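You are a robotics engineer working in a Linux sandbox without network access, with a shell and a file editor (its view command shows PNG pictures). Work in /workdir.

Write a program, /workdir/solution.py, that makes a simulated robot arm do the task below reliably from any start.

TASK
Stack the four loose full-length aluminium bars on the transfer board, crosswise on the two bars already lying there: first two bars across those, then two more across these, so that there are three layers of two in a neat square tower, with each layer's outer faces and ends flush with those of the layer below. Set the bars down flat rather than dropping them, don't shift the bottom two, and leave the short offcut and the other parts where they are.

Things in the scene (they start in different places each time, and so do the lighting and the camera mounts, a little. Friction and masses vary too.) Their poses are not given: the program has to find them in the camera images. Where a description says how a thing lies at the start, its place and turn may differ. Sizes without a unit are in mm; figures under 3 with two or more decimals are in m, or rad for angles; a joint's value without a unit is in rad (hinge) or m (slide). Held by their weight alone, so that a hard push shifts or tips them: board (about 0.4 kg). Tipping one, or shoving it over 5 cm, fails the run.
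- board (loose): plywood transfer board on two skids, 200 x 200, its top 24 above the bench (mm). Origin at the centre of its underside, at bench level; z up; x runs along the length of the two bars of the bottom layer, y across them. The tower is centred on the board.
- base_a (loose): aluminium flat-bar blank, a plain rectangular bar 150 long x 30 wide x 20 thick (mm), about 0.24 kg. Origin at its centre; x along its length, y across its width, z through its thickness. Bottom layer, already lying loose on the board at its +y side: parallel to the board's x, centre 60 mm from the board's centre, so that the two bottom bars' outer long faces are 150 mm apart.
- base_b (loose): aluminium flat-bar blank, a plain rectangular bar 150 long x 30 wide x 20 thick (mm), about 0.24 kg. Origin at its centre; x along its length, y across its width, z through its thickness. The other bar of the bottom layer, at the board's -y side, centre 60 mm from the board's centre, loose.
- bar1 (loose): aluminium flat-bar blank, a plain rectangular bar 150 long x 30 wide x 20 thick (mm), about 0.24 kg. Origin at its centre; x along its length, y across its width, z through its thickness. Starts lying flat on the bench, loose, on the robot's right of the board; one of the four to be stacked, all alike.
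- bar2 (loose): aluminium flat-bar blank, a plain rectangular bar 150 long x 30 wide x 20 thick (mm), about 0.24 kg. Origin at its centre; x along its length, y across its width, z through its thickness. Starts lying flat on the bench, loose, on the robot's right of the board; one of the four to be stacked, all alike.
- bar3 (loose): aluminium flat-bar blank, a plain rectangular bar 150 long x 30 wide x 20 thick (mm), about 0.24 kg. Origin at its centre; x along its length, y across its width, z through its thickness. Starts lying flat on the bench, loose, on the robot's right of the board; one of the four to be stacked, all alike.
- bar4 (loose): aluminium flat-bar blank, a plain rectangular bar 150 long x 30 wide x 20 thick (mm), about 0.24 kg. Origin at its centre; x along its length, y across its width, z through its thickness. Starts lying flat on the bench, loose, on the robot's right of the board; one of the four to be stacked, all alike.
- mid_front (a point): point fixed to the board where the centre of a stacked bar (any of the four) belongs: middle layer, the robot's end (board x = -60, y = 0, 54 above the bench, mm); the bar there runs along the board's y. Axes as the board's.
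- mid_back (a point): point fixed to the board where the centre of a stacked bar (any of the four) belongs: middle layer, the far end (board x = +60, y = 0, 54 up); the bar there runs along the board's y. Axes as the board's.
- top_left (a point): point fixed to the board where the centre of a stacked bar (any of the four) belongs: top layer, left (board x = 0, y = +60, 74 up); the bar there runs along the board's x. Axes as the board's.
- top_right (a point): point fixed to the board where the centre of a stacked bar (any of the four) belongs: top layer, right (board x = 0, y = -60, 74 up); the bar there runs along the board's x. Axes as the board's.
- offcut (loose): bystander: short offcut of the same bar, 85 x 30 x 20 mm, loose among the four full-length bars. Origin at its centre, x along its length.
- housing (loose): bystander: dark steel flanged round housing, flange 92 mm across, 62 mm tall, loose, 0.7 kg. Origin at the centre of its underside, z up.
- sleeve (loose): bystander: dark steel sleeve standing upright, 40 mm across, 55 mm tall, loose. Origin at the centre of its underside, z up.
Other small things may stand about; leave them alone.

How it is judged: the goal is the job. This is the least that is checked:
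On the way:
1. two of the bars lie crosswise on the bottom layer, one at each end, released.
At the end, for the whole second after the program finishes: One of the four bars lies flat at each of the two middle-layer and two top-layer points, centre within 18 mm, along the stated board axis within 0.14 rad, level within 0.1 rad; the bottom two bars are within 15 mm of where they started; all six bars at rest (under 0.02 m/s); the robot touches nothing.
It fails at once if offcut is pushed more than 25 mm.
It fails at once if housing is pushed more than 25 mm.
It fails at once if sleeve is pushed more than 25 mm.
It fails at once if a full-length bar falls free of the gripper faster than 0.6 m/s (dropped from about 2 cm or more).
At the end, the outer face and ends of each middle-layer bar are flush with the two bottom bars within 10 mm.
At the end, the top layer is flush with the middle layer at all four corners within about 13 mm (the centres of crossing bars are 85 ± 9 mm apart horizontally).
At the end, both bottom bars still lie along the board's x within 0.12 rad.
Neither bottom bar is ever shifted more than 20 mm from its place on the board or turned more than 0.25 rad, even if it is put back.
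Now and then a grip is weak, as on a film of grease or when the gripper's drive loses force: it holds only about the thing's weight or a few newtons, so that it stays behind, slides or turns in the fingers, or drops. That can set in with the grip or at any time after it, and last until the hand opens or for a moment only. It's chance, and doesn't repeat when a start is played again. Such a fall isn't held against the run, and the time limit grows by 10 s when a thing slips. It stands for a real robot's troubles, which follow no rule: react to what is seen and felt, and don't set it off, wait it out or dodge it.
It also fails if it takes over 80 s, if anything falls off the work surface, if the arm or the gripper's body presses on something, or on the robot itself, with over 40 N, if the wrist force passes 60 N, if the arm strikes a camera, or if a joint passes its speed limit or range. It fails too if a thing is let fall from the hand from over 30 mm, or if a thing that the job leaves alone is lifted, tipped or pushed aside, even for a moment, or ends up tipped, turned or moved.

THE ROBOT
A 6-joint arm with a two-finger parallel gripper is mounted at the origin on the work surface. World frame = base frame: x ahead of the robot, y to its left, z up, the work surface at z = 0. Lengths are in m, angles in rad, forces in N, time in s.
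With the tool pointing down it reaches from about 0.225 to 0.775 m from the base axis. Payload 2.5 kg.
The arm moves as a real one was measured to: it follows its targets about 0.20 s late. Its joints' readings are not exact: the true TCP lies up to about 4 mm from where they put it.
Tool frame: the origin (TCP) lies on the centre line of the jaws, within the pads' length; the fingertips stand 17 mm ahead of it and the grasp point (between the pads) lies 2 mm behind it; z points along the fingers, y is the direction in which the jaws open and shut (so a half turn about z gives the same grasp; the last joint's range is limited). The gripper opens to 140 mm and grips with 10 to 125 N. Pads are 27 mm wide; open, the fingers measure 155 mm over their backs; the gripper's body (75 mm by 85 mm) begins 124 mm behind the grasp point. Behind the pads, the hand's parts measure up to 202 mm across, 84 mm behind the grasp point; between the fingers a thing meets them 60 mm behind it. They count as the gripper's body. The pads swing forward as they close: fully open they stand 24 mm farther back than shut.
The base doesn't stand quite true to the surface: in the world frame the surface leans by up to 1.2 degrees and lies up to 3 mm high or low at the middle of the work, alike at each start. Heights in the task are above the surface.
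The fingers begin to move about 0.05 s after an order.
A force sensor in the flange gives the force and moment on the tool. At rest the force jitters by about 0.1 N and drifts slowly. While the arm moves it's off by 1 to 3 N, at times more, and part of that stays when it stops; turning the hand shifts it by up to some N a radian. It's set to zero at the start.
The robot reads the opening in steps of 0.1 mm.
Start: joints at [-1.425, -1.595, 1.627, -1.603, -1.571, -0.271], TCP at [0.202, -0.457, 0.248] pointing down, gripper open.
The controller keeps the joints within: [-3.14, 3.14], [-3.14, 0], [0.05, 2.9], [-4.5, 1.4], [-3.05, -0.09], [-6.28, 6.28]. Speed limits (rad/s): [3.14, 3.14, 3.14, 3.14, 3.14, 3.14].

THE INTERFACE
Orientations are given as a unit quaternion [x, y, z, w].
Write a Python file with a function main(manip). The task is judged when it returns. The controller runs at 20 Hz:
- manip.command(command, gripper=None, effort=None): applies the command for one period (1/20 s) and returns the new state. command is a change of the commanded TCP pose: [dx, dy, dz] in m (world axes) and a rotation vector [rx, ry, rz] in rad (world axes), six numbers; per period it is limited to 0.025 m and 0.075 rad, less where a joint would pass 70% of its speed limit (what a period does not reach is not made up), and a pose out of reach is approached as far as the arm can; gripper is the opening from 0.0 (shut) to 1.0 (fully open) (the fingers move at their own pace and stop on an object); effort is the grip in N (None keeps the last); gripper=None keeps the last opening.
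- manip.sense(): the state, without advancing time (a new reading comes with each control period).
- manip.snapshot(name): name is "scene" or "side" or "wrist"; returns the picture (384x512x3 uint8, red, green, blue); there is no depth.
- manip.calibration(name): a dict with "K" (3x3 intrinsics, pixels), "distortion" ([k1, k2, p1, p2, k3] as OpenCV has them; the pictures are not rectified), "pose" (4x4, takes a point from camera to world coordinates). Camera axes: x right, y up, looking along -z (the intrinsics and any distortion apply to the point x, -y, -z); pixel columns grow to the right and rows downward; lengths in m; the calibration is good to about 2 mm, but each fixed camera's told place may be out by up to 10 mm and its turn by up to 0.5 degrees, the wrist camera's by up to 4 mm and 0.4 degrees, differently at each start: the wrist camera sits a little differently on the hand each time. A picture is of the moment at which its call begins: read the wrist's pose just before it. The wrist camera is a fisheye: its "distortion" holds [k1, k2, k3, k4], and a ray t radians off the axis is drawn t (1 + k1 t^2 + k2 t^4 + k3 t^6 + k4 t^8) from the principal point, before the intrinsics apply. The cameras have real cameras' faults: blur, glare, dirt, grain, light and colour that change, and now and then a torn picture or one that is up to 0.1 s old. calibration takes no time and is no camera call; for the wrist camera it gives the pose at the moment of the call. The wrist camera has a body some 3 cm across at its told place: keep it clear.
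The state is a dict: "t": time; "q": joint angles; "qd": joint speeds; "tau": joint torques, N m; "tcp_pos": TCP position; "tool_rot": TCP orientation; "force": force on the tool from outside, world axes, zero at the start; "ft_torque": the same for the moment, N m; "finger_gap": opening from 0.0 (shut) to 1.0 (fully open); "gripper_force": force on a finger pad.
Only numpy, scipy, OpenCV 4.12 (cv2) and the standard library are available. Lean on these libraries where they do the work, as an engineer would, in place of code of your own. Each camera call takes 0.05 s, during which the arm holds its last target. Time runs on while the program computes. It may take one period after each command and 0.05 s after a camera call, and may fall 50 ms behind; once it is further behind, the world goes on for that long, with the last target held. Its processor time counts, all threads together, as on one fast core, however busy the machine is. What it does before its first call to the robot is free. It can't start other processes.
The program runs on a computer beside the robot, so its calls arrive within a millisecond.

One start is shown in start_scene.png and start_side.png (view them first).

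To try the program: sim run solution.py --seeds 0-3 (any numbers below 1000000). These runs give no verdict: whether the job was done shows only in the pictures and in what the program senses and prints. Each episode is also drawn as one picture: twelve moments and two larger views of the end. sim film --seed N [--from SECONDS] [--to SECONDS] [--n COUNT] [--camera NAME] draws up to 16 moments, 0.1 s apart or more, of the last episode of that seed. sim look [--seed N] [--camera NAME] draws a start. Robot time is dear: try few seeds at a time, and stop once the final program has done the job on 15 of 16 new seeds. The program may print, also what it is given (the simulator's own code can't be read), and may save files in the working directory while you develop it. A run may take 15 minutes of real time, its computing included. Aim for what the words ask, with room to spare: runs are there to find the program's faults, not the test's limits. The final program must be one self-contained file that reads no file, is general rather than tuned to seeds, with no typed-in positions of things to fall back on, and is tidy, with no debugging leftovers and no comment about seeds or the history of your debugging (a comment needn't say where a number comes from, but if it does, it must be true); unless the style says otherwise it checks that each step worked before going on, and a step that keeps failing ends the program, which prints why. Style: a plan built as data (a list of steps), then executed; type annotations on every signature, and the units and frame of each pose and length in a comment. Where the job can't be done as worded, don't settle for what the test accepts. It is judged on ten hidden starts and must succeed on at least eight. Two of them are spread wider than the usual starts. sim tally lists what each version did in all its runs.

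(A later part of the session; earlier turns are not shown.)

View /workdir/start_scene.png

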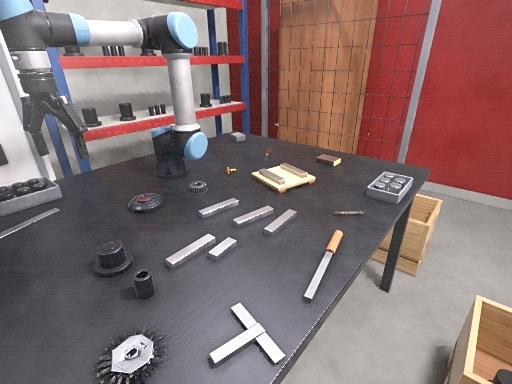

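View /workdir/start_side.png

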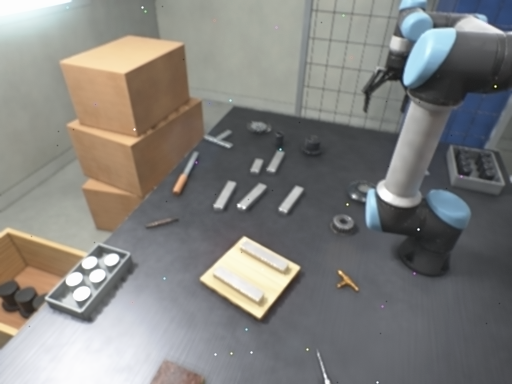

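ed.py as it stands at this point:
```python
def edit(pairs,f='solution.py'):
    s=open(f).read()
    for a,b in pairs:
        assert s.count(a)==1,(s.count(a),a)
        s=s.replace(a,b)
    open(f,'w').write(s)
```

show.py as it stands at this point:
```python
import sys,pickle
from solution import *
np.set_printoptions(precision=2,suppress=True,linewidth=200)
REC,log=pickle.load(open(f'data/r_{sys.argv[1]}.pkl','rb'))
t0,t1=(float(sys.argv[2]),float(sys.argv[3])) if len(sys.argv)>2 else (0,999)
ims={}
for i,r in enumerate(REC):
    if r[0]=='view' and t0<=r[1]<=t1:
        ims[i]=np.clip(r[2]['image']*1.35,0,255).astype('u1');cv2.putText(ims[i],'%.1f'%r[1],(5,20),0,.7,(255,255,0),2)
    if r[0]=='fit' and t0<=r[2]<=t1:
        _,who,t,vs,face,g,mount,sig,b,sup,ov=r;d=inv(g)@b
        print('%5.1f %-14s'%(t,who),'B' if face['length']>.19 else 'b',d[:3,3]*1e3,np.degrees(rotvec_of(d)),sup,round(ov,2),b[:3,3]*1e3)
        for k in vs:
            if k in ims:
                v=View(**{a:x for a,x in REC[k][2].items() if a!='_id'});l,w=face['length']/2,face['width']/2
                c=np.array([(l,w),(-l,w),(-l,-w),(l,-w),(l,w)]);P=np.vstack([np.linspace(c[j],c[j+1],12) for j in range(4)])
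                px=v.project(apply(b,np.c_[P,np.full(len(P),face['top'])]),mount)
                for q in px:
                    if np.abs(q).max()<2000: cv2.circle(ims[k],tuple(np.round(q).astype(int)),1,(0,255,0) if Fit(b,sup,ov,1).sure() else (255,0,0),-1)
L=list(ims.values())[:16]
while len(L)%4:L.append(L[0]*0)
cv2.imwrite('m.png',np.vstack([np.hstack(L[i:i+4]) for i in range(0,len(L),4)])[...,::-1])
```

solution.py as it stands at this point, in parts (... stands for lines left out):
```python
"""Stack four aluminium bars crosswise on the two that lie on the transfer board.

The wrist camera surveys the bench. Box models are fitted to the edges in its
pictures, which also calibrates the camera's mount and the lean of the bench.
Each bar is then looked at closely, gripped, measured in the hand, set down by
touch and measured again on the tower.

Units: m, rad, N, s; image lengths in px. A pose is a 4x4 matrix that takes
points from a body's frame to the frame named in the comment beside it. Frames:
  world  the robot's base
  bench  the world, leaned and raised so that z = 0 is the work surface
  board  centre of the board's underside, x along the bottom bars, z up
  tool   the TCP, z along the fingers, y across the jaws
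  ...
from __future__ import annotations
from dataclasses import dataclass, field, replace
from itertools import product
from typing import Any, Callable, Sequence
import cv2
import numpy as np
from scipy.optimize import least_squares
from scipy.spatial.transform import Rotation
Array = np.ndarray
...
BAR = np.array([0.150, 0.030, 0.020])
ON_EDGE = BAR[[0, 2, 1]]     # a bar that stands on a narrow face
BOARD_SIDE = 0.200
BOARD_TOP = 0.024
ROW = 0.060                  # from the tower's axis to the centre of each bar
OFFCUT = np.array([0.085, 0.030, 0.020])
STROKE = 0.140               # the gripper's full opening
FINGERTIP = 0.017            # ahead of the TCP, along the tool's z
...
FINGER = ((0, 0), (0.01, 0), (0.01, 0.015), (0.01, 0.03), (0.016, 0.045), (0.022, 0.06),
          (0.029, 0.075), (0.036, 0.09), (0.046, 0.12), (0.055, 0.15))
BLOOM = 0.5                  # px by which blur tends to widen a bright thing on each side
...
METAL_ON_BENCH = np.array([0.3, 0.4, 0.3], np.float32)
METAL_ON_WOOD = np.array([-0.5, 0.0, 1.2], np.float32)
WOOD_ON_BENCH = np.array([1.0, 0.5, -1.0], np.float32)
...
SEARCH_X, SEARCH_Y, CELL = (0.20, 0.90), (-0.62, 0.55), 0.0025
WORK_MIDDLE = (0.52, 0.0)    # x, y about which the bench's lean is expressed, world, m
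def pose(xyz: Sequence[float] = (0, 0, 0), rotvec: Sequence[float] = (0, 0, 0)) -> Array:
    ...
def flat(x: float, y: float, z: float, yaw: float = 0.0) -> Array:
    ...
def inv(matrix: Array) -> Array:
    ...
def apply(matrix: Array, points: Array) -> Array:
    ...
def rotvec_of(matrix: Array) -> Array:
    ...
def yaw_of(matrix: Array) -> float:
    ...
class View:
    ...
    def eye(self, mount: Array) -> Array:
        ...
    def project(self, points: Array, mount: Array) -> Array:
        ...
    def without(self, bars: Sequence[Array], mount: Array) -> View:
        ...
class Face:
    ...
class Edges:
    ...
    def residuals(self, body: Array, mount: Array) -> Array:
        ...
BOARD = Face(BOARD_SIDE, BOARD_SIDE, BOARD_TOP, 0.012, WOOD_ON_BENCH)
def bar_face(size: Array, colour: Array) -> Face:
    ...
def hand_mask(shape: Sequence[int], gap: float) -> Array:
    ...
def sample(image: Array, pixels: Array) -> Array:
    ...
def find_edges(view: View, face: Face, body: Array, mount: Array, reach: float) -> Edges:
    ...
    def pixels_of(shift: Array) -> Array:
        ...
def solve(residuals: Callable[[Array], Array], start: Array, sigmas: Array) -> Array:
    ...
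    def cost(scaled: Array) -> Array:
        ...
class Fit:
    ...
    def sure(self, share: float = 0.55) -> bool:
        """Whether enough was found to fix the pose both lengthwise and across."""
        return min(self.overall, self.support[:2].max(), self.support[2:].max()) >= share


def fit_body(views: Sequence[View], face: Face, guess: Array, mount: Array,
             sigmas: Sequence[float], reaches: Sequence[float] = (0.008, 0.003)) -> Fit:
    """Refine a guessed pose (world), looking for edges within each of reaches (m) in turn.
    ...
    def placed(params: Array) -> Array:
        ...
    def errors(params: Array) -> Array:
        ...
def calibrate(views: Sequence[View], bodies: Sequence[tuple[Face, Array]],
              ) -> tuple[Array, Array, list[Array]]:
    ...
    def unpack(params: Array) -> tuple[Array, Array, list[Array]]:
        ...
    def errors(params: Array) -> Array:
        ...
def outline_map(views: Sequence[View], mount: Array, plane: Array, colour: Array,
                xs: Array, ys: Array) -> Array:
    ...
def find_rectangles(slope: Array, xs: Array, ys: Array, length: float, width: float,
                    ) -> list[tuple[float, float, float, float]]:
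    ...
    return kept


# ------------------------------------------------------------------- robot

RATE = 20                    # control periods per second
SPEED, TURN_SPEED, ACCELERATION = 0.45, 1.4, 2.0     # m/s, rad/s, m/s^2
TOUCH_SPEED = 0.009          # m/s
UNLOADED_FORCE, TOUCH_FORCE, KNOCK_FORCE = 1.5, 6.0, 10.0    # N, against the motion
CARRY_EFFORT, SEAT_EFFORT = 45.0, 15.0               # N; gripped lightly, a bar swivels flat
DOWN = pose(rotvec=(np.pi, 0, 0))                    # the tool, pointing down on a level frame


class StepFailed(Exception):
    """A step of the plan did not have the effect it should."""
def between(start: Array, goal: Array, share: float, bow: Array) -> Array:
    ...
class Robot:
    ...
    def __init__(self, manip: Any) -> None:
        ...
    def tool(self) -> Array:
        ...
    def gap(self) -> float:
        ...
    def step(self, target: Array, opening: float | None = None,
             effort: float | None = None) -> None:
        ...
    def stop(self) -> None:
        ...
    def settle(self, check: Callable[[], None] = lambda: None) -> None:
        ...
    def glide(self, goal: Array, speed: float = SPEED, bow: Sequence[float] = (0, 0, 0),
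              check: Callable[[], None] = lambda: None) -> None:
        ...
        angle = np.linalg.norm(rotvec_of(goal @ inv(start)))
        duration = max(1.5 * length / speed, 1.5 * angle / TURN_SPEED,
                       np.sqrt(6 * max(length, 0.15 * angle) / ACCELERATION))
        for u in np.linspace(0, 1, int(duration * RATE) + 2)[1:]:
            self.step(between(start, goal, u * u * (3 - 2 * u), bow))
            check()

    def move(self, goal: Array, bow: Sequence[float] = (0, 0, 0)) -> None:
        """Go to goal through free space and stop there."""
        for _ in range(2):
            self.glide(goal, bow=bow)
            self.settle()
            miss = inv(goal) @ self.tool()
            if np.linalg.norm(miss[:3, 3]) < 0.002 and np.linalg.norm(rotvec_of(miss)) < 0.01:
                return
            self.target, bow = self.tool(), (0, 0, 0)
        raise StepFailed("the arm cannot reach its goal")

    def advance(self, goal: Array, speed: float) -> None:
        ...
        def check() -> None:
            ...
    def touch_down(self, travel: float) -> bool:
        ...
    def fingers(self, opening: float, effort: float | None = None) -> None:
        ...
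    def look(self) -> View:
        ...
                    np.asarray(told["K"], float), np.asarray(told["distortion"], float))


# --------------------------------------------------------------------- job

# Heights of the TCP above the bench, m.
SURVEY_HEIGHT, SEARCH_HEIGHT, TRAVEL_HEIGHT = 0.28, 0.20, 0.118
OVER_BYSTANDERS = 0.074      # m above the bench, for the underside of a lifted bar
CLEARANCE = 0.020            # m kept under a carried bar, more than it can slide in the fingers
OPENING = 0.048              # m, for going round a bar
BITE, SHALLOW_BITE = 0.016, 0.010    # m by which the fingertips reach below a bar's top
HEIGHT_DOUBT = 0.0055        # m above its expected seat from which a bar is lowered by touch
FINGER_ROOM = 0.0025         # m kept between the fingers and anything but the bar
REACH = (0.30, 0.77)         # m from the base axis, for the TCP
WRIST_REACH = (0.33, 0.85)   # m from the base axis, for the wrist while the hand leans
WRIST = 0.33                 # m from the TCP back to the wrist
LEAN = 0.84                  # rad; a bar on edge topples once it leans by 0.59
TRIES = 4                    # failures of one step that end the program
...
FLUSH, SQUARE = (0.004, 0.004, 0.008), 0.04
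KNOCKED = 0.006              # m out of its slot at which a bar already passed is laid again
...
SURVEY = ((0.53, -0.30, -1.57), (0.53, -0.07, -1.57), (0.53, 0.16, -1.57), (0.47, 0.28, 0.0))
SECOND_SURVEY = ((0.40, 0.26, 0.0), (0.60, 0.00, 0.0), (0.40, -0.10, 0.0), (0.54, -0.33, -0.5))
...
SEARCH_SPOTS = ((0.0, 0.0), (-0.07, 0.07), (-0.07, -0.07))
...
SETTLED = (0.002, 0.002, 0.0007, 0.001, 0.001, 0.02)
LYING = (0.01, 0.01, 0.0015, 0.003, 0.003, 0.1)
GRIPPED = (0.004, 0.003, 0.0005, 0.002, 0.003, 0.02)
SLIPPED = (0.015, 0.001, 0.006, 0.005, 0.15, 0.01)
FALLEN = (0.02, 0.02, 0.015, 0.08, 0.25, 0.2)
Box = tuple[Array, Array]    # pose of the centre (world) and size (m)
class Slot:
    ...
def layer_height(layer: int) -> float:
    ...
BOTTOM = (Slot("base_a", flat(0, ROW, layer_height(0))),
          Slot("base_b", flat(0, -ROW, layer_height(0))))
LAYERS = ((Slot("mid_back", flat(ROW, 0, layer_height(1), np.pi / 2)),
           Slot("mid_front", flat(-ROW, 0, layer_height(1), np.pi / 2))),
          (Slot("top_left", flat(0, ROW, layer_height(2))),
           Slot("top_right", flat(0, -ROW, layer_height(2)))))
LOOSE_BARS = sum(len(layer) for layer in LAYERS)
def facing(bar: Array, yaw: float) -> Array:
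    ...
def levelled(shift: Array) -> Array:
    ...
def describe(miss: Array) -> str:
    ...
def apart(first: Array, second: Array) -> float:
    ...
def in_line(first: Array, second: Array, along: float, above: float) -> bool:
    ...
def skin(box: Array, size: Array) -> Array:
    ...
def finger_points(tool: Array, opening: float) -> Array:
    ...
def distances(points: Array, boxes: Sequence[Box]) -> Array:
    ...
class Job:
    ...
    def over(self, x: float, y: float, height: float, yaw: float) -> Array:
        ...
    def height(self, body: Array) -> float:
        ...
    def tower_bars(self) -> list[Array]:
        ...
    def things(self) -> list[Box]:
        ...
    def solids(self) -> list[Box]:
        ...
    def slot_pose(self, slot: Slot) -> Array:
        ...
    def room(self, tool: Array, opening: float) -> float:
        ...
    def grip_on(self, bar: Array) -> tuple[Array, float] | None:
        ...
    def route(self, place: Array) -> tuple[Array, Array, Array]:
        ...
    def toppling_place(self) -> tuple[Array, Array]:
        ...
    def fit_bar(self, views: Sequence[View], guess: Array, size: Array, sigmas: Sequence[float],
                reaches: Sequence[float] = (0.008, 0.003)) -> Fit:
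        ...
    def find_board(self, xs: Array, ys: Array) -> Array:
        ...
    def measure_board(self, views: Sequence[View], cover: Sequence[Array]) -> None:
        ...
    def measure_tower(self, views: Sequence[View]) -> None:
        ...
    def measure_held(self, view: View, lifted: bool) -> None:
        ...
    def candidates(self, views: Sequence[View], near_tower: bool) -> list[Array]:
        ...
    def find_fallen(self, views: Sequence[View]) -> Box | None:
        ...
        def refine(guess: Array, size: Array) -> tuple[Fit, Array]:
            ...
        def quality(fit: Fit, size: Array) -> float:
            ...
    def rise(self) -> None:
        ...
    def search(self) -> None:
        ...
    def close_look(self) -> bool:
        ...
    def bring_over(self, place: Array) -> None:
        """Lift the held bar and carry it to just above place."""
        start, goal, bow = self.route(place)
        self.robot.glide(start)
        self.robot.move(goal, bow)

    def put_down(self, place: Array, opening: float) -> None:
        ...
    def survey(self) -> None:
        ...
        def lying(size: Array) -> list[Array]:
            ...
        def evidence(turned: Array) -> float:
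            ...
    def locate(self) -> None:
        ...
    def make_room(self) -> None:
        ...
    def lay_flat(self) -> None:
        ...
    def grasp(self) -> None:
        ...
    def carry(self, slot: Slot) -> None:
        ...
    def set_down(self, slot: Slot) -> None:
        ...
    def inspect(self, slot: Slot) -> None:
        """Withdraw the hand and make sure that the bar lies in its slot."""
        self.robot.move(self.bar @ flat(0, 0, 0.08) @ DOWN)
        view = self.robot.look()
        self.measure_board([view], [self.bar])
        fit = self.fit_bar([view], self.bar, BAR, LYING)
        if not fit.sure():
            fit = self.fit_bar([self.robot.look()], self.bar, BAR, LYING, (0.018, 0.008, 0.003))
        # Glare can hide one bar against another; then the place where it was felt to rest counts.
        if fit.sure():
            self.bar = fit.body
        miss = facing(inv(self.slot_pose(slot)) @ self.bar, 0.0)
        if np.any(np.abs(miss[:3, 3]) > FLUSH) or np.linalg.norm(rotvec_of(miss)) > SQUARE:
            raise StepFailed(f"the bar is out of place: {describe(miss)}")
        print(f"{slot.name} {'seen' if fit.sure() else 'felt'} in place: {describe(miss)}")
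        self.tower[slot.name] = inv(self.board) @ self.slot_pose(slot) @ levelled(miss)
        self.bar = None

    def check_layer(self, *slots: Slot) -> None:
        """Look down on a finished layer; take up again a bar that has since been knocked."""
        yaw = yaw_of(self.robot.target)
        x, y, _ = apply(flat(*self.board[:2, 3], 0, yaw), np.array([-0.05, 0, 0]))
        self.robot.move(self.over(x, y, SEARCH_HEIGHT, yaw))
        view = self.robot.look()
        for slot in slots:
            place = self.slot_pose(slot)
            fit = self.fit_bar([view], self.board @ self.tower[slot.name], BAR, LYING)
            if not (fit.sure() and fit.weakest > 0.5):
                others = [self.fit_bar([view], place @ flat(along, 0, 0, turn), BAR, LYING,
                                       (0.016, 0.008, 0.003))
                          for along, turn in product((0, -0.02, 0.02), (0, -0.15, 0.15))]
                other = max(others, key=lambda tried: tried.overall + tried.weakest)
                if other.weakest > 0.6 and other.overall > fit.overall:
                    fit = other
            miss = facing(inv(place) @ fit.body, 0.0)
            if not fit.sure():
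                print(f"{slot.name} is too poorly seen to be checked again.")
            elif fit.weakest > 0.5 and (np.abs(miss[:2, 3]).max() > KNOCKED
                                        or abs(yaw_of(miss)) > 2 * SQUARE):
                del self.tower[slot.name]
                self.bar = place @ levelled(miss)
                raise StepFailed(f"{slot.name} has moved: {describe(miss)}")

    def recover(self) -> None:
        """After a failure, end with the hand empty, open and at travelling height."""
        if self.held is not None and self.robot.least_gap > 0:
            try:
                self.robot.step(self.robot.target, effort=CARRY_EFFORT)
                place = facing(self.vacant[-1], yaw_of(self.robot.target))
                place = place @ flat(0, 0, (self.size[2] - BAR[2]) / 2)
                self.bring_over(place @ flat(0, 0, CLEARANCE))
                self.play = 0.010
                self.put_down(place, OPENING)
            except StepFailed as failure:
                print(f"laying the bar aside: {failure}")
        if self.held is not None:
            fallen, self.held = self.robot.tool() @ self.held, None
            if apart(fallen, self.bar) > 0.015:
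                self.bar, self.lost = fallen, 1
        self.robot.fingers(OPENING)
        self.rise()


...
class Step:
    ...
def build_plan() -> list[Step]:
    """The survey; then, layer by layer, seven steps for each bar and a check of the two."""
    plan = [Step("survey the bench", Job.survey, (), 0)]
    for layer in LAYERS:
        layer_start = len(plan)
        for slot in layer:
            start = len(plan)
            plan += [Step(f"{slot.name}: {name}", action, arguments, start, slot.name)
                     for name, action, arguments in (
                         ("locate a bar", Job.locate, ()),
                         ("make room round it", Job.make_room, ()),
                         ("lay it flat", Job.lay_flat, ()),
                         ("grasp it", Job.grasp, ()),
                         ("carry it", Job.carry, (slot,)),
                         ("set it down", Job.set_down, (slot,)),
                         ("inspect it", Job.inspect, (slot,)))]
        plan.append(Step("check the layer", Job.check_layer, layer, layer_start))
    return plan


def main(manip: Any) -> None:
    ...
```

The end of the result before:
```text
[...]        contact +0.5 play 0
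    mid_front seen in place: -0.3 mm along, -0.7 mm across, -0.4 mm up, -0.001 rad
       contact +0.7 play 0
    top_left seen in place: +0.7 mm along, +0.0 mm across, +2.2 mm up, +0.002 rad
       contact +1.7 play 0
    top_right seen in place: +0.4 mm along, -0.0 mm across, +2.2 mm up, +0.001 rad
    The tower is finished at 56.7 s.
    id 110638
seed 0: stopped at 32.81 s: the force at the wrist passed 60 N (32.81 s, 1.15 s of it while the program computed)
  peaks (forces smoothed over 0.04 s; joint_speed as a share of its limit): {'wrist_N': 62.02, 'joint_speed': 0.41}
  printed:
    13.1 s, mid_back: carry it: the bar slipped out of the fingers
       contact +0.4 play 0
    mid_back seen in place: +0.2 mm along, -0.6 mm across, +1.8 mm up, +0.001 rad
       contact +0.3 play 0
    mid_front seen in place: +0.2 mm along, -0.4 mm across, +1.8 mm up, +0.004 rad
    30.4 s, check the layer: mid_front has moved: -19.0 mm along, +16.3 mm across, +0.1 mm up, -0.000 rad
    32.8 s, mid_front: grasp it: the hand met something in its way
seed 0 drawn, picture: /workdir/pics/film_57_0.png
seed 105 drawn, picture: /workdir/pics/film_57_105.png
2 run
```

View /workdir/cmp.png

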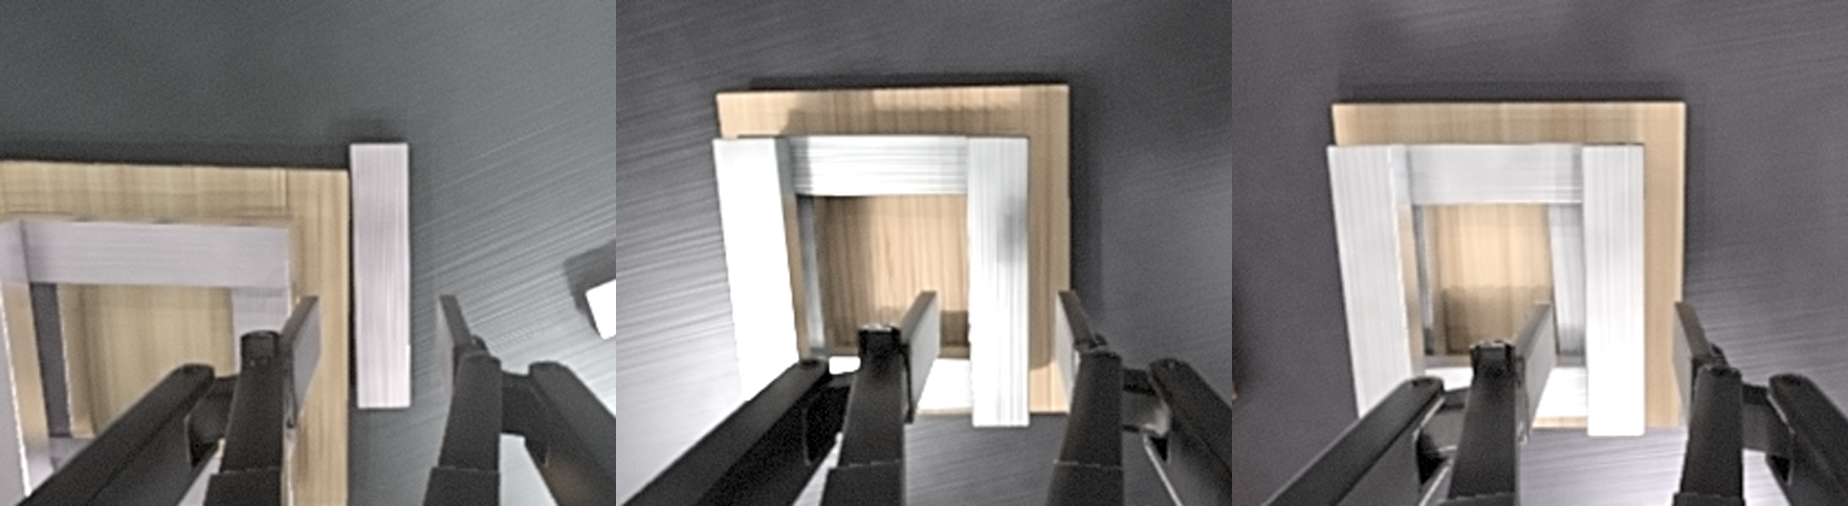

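```bash
cd /workdir; python3 - <<'E'
from ed import edit
s=open('solution.py').read()
a=s.index('    def check_layer(');b=s.index('    def recover(')
open('solution.py','w').write(s[:a]+'''    def check_again(self, slot: Slot) -> None:
        """Look at a layer's first bar once more; take it up again if it has been knocked."""
        yaw = yaw_of(self.robot.target)
        place = facing(self.slot_pose(slot), yaw)
        self.robot.move(place @ flat(0, 0, STANDOFF) @ DOWN)
        view = self.robot.look()
        fits = [self.fit_bar([view], place, BAR, LYING)]
        if not fits[0].whole():
            fits += [self.fit_bar([view], place @ flat(along, 0, 0, turn), BAR, LYING,
                                  (0.016, 0.008, 0.003))
                     for along, turn in product((0, -0.02, 0.02), (0, -0.15, 0.15))]
        # Part of an outline may be the board's or a lower bar's: only a whole one proves a knock.
        fit = next((fit for fit in fits if fit.whole()), fits[0])
        miss = facing(inv(self.slot_pose(slot)) @ fit.body, 0.0)
        moved = np.abs(miss[:2, 3]).max() > KNOCKED or abs(yaw_of(miss)) > 2 * SQUARE
        if moved and fit.whole():
            del self.tower[slot.name]
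            self.bar = self.slot_pose(slot) @ levelled(miss)
            raise StepFailed(f"it has moved: {describe(miss)}")
        if moved or not fit.sure():
            print(f"{slot.name} shows too poorly to confirm that it is still in place.")

'''+s[b:])
edit([
('''        plan.append(Step("check the layer", Job.check_layer, layer, layer_start))''','''        plan.append(Step(f"{layer[0].name}: check it again", Job.check_again, layer[:1],
                         layer_start))'''),
("seven steps for each bar and a check of the two.","seven steps for each bar and a last look at the first."),
('''self.support[2:].max()) >= share
''','''self.support[2:].max()) >= share

    def whole(self) -> bool:
        """Whether all four sides were clearly seen."""
        return bool(self.support.min() > 0.6)
'''),
("self.robot.move(self.bar @ flat(0, 0, 0.08) @ DOWN)","self.robot.move(self.bar @ flat(0, 0, STANDOFF) @ DOWN)"),
("OVER_BYSTANDERS = ","STANDOFF = 0.08              # m from a stacked bar up to the TCP, for a look at it\nOVER_BYSTANDERS = "),
("TOUCH_SPEED = 0.009          # m/s\n","CARRY_SPEED = 0.30           # m/s; slower, so that a bar that slips out knocks less hard\nTOUCH_SPEED = 0.009          # m/s\n"),
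('''    def move(self, goal: Array, bow: Sequence[float] = (0, 0, 0)) -> None:
        """Go to goal through free space and stop there."""
        for _ in range(2):
            self.glide(goal, bow=bow)''','''    def move(self, goal: Array, speed: float = SPEED, bow: Sequence[float] = (0, 0, 0)) -> None:
        """Go to goal through free space at up to speed (m/s), bowed by bow (world, m); stop."""
        for _ in range(2):
            self.glide(goal, speed, bow)'''),
("self.robot.move(goal, bow)","self.robot.move(goal, CARRY_SPEED, bow)"),
("touch and measured again on the tower.\n","touch and measured again on the tower. A bar that slips out of the fingers is\nsearched for, laid flat if need be, and taken up again.\n"),
])
E
awk 'length>100{print FNR": "$0}' solution.py
(cat solution.py devhook.py knock.py; echo "DROPS.update({'mid_front':0.2})") > dev.py; sim run dev.py --seeds 21 | cut -c1-170; cat solution.py devhook.py > dev2.py;  sim run dev2.py --seeds 0,106 | cut -c1-170
```

```text
seed 21: ran (89.97 s, 2.57 s of it while the program computed)
  peaks (forces smoothed over 0.04 s; joint_speed as a share of its limit): {'wrist_N': 11.52, 'joint_speed': 0.45}
  printed:
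       contact +5.3 play 0
    mid_back seen in place: -0.1 mm along, -0.4 mm across, +2.8 mm up, -0.005 rad
    MISPLACED mid_back
    INJECT 23.9083 [463.26 172.64  90.65]
    24.2 s, mid_front: carry it: the bar slipped out of the fingers
    FOUND [  -5.48 -133.13   33.99] [ -0.88 -18.87  89.89] [150.  30.  20.] tower [array([ 1.1, 60.9, -0.3]), array([  2.2, -58.8,   0.6]), array([61.5,  0.7, 90.1])]
    36.4 s, mid_front: set it down: the bar found no support
       contact +9.7 play 10
       contact +1.4 play 4
    mid_front seen in place: +0.4 mm along, -0.0 mm across, +3.4 mm up, +0.001 rad
    52.6 s, mid_back: check it again: it has moved: +11.1 mm along, -0.5 mm across, +0.2 mm up, -0.003 rad
       contact +0.5 play 0
    mid_back seen in place: +0.1 mm along, -0.6 mm across, +0.9 mm up, +0.005 rad
       contact +1.3 play 0
    top_left seen in place: +0.6 mm along, -0.2 mm across, +2.6 mm up, +0.005 rad
    MISPLACED top_left
       contact +1.4 play 0
    top_right seen in place: -0.0 mm along, +0.1 mm across, +1.9 mm up, +0.014 rad
    81.8 s, top_left: check it again: it has moved: +0.3 mm along, -8.0 mm across, +2.0 mm up, +0.139 rad
       contact +2.3 play 0
    top_left seen in place: +0.2 mm along, -0.3 mm across, +3.0 mm up, +0.009 rad
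    The tower is finished at 88.6 s.
    id 110363
seed 21 drawn, picture: /workdir/pics/film_58_21.png
1 run
seed 0: ran (50.5 s, 1.35 s of it while the program computed)
  peaks (forces smoothed over 0.04 s; joint_speed as a share of its limit): {'wrist_N': 11.2, 'joint_speed': 0.49}
  printed:
       contact +0.3 play 0
    mid_back seen in place: +0.1 mm along, -0.5 mm across, +1.9 mm up, +0.001 rad
       contact +0.2 play 0
    mid_front seen in place: +0.2 mm along, -0.3 mm across, +1.9 mm up, +0.003 rad
       contact +2.0 play 0
    top_left seen in place: -0.0 mm along, -0.3 mm across, +2.1 mm up, -0.000 rad
       contact +1.6 play 0
    top_right seen in place: +0.6 mm along, +0.1 mm across, +1.6 mm up, +0.002 rad
    The tower is finished at 49.0 s.
    id 110374
seed 106: ran (53.48 s, 2.17 s of it while the program computed)
  peaks (forces smoothed over 0.04 s; joint_speed as a share of its limit): {'wrist_N': 10.15, 'joint_speed': 0.41}
  printed:
       contact -0.9 play 0
    mid_back seen in place: +0.4 mm along, -0.2 mm across, -1.1 mm up, -0.001 rad
       contact +0.2 play 0
    mid_front seen in place: +0.6 mm along, -0.2 mm across, -0.7 mm up, +0.001 rad
       contact -0.5 play 0
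    top_left seen in place: +0.1 mm along, +0.4 mm across, -1.0 mm up, -0.000 rad
       contact -0.5 play 0
    top_right seen in place: +0.4 mm along, +0.3 mm across, -0.8 mm up, +0.001 rad
    The tower is finished at 52.1 s.
    id 109727
seed 0 drawn, picture: /workdir/pics/film_60_0.png
seed 106 drawn, picture: /workdir/pics/film_60_106.png
2 run
```

```bash
cd /workdir; python3 - <<'E'
import pickle,numpy as np
REC,log=pickle.load(open('data/r_110363.pkl','rb'))
for s in log[::3]:
    if 13.3<s['t']<17.6 or 33.6<s['t']<36.6: print('%.2f z %.1f fz %.1f gap %.1f gf %.1f'%(s['t'],s['tcp_pos'][2]*1e3,s['force'][2],s['finger_gap']*140,s['gripper_force']),s['ft_torque'].round(2))
E
python3 show.py 110363 10 19 | cut -c1-130; echo; python3 show.py 110363 29.5 52 | cut -c1-130
```

View /workdir/m.png

```text
13.31 z 84.2 fz -1.9 gap 27.6 gf 46.6 [-0.05  0.03 -0.05]
13.46 z 92.7 fz -2.7 gap 27.6 gf 46.5 [-0.16  0.04 -0.04]
13.61 z 94.3 fz -2.3 gap 27.6 gf 46.5 [-0.14  0.04 -0.05]
13.76 z 94.0 fz -2.8 gap 27.6 gf 46.5 [-0.1   0.03 -0.05]
13.91 z 93.1 fz -2.5 gap 27.6 gf 46.5 [-0.08  0.02 -0.05]
14.06 z 92.0 fz -3.2 gap 27.6 gf 46.5 [-0.   -0.02 -0.06]
14.21 z 90.8 fz -2.2 gap 27.6 gf 46.6 [ 0.02 -0.02 -0.05]
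14.36 z 89.5 fz -3.0 gap 27.6 gf 46.6 [ 0.08 -0.03 -0.04]
14.51 z 88.5 fz -1.9 gap 27.6 gf 46.6 [ 0.11 -0.03 -0.05]
14.66 z 87.7 fz -3.0 gap 27.6 gf 46.6 [ 0.18 -0.02 -0.05]
14.81 z 87.3 fz -2.4 gap 27.6 gf 46.6 [ 0.07 -0.03 -0.07]
14.96 z 87.3 fz -2.4 gap 27.6 gf 46.6 [ 0.01 -0.02 -0.06]
15.16 z 87.3 fz -2.6 gap 27.6 gf 46.6 [-0.06  0.01 -0.06]
15.31 z 87.2 fz -2.7 gap 27.6 gf 46.6 [ 0.   -0.01 -0.05]
15.46 z 86.8 fz -2.3 gap 27.6 gf 46.6 [ 0.04 -0.04 -0.06]
15.61 z 83.2 fz -1.2 gap 28.8 gf 23.0 [ 0.02 -0.04 -0.04]
15.76 z 77.1 fz -2.1 gap 28.8 gf 21.9 [-0.   -0.03 -0.04]
15.91 z 73.8 fz -2.0 gap 28.8 gf 21.9 [-0.   -0.03 -0.05]
16.06 z 73.2 fz 1.3 gap 28.8 gf 22.2 [ 0.08  0.1  -0.03]
16.21 z 73.0 fz 4.8 gap 28.8 gf 22.5 [ 0.05  0.4  -0.  ]
16.36 z 72.9 fz 9.1 gap 28.8 gf 22.9 [-0.03  0.75  0.  ]
16.51 z 72.6 fz 0.3 gap 48.0 gf 0.0 [ 0.01 -0.03 -0.05]
16.66 z 73.0 fz -0.0 gap 48.0 gf 0.0 [-0.   -0.02 -0.05]
16.81 z 80.1 fz -1.4 gap 48.0 gf 0.0 [-0.02  0.   -0.04]
16.96 z 101.5 fz -1.3 gap 48.0 gf 0.0 [-0.01  0.01 -0.05]
17.11 z 126.1 fz 0.9 gap 48.0 gf 0.0 [ 0.01 -0.01 -0.03]
17.26 z 138.2 fz 0.3 gap 48.0 gf 0.0 [-0.01  0.02 -0.06]
17.41 z 141.3 fz -0.7 gap 48.0 gf 0.0 [-0.03  0.02 -0.04]
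33.62 z 97.3 fz -2.4 gap 27.6 gf 46.0 [-0.05  0.05 -0.04]
33.77 z 91.2 fz -2.6 gap 27.6 gf 46.0 [ 0.22 -0.   -0.05]
33.92 z 89.0 fz -2.1 gap 27.6 gf 46.0 [ 0.08 -0.02 -0.04]
34.08 z 88.4 fz -2.4 gap 27.6 gf 46.0 [ 0.01 -0.02 -0.04]
34.27 z 88.3 fz -2.4 gap 27.6 gf 46.0 [-0.01 -0.01 -0.05]
34.42 z 88.1 fz -2.5 gap 27.6 gf 46.0 [-0.   -0.01 -0.07]
34.58 z 85.9 fz -2.0 gap 27.6 gf 46.0 [-0.   -0.02 -0.06]
34.73 z 80.1 fz -2.0 gap 28.5 gf 30.0 [-0.01 -0.02 -0.03]
34.88 z 75.8 fz 3.5 gap 28.5 gf 27.0 [ 0.13  0.4  -0.04]
35.02 z 74.6 fz 4.0 gap 28.5 gf 27.8 [ 0.17  0.4  -0.02]
35.17 z 74.1 fz 4.0 gap 28.5 gf 28.1 [ 0.16  0.4  -0.05]
35.33 z 73.1 fz 4.1 gap 28.5 gf 28.8 [ 0.2   0.42 -0.05]
35.48 z 71.8 fz 4.1 gap 28.5 gf 29.6 [ 0.19  0.4  -0.04]
35.62 z 70.5 fz 4.5 gap 28.5 gf 30.5 [ 0.21  0.43 -0.06]
35.77 z 69.2 fz 4.5 gap 28.5 gf 31.4 [ 0.2   0.38 -0.02]
35.92 z 67.9 fz 4.4 gap 28.5 gf 32.5 [ 0.2   0.46 -0.02]
36.08 z 66.5 fz 3.9 gap 28.6 gf 29.5 [ 0.2   0.39 -0.04]
36.23 z 65.1 fz 4.1 gap 28.6 gf 29.4 [ 0.21  0.43 -0.04]
36.38 z 63.8 fz 4.1 gap 28.8 gf 29.4 [ 0.19  0.38 -0.04]
36.52 z 62.5 fz 4.2 gap 28.8 gf 29.4 [ 0.21  0.38 -0.04]
 11.0 fit_bar        b [-0.45 -0.51 -0.23] [ 0.   -0.   -0.19] [1. 1. 1. 1.] 1.0 [533.99  45.    10.6 ]
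 12.7 fit_bar        b [-0.36 -0.23  0.1 ] [ 0.    0.02 -0.42] [1.   1.   1.   0.71] 0.91 [534.19  45.36  11.1 ]
 15.1 fit_bar        b [-0.27  0.04  0.2 ] [-0.    0.05  0.06] [1.   1.   1.   0.71] 0.91 [581.57 312.33  76.59]
 15.1 measure_board  B [-0.68  0.01  0.16] [-0.    0.    0.02] [1. 1. 0. 1.] 1.0 [524.21 337.46   3.39]
 17.6 measure_board  B [ 0.25 -0.14  0.09] [ 0.   -0.    0.02] [1.   1.   0.67 1.  ] 1.0 [524.38 337.23   3.31]
 17.6 fit_bar        b [ 0.49  0.53 -2.61] [ 0.   -0.04 -0.29] [1. 1. 1. 1.] 1.0 [586.07 322.46  59.58]

 30.7 fit_bar        b [-0.01 -0.89 -0.63] [ 0.   -0.   -0.47] [1. 1. 1. 1.] 1.0 [465.45 217.61  36.01]
 32.4 fit_bar        b [-0.36 -0.17  0.15] [ 0.    0.05 -0.54] [1.   1.   1.   0.86] 0.95 [465.7  217.92  36.57]
 34.2 fit_bar        b [-0.42  0.14  0.18] [-0.    0.04  0.28] [1.   1.   1.   0.57] 0.86 [472.05 360.87  77.67]
 34.2 measure_board  B [-0.44  0.08  0.3 ] [0.   0.   0.05] [0.67 1.   0.33 1.  ] 0.96 [524.29 337.19   3.53]
 43.3 fit_bar        b [ 1.61 -0.47 -2.46] [ 0.   -0.04 -0.24] [1. 0. 1. 1.] 0.87 [ 442.87 -193.46   16.78]
 45.0 fit_bar        b [-0.25 -0.57 -0.32] [ 0.   -0.04 -0.37] [1.   0.   0.75 0.86] 0.72 [ 442.93 -193.15   16.89]
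 48.6 fit_bar        b [-0.01  0.37 -0.45] [-0.   -0.06 -0.07] [1.   0.   1.   0.86] 0.77 [471.66 360.23  77.  ]
 48.6 fit_bar        b [-0.59  0.52 -7.09] [-0.01  0.05  0.02] [1.   1.   1.   0.86] 0.95 [472.   360.75  70.36]
 48.6 measure_board  B [-0.01  0.08  0.29] [ 0.    0.   -0.01] [0.67 1.   0.33 1.  ] 0.96 [524.31 337.27   3.52]
 51.5 measure_board  B [ 0.32 -0.11  0.21] [ 0.    0.   -0.03] [0.67 1.   1.   1.  ] 1.0 [524.56 337.04   3.43]
 51.5 fit_bar        b [-0.23  0.31  1.94] [-0.    0.05  0.03] [1.   1.   0.82 0.91] 0.9 [472.04 361.26  61.15]
```

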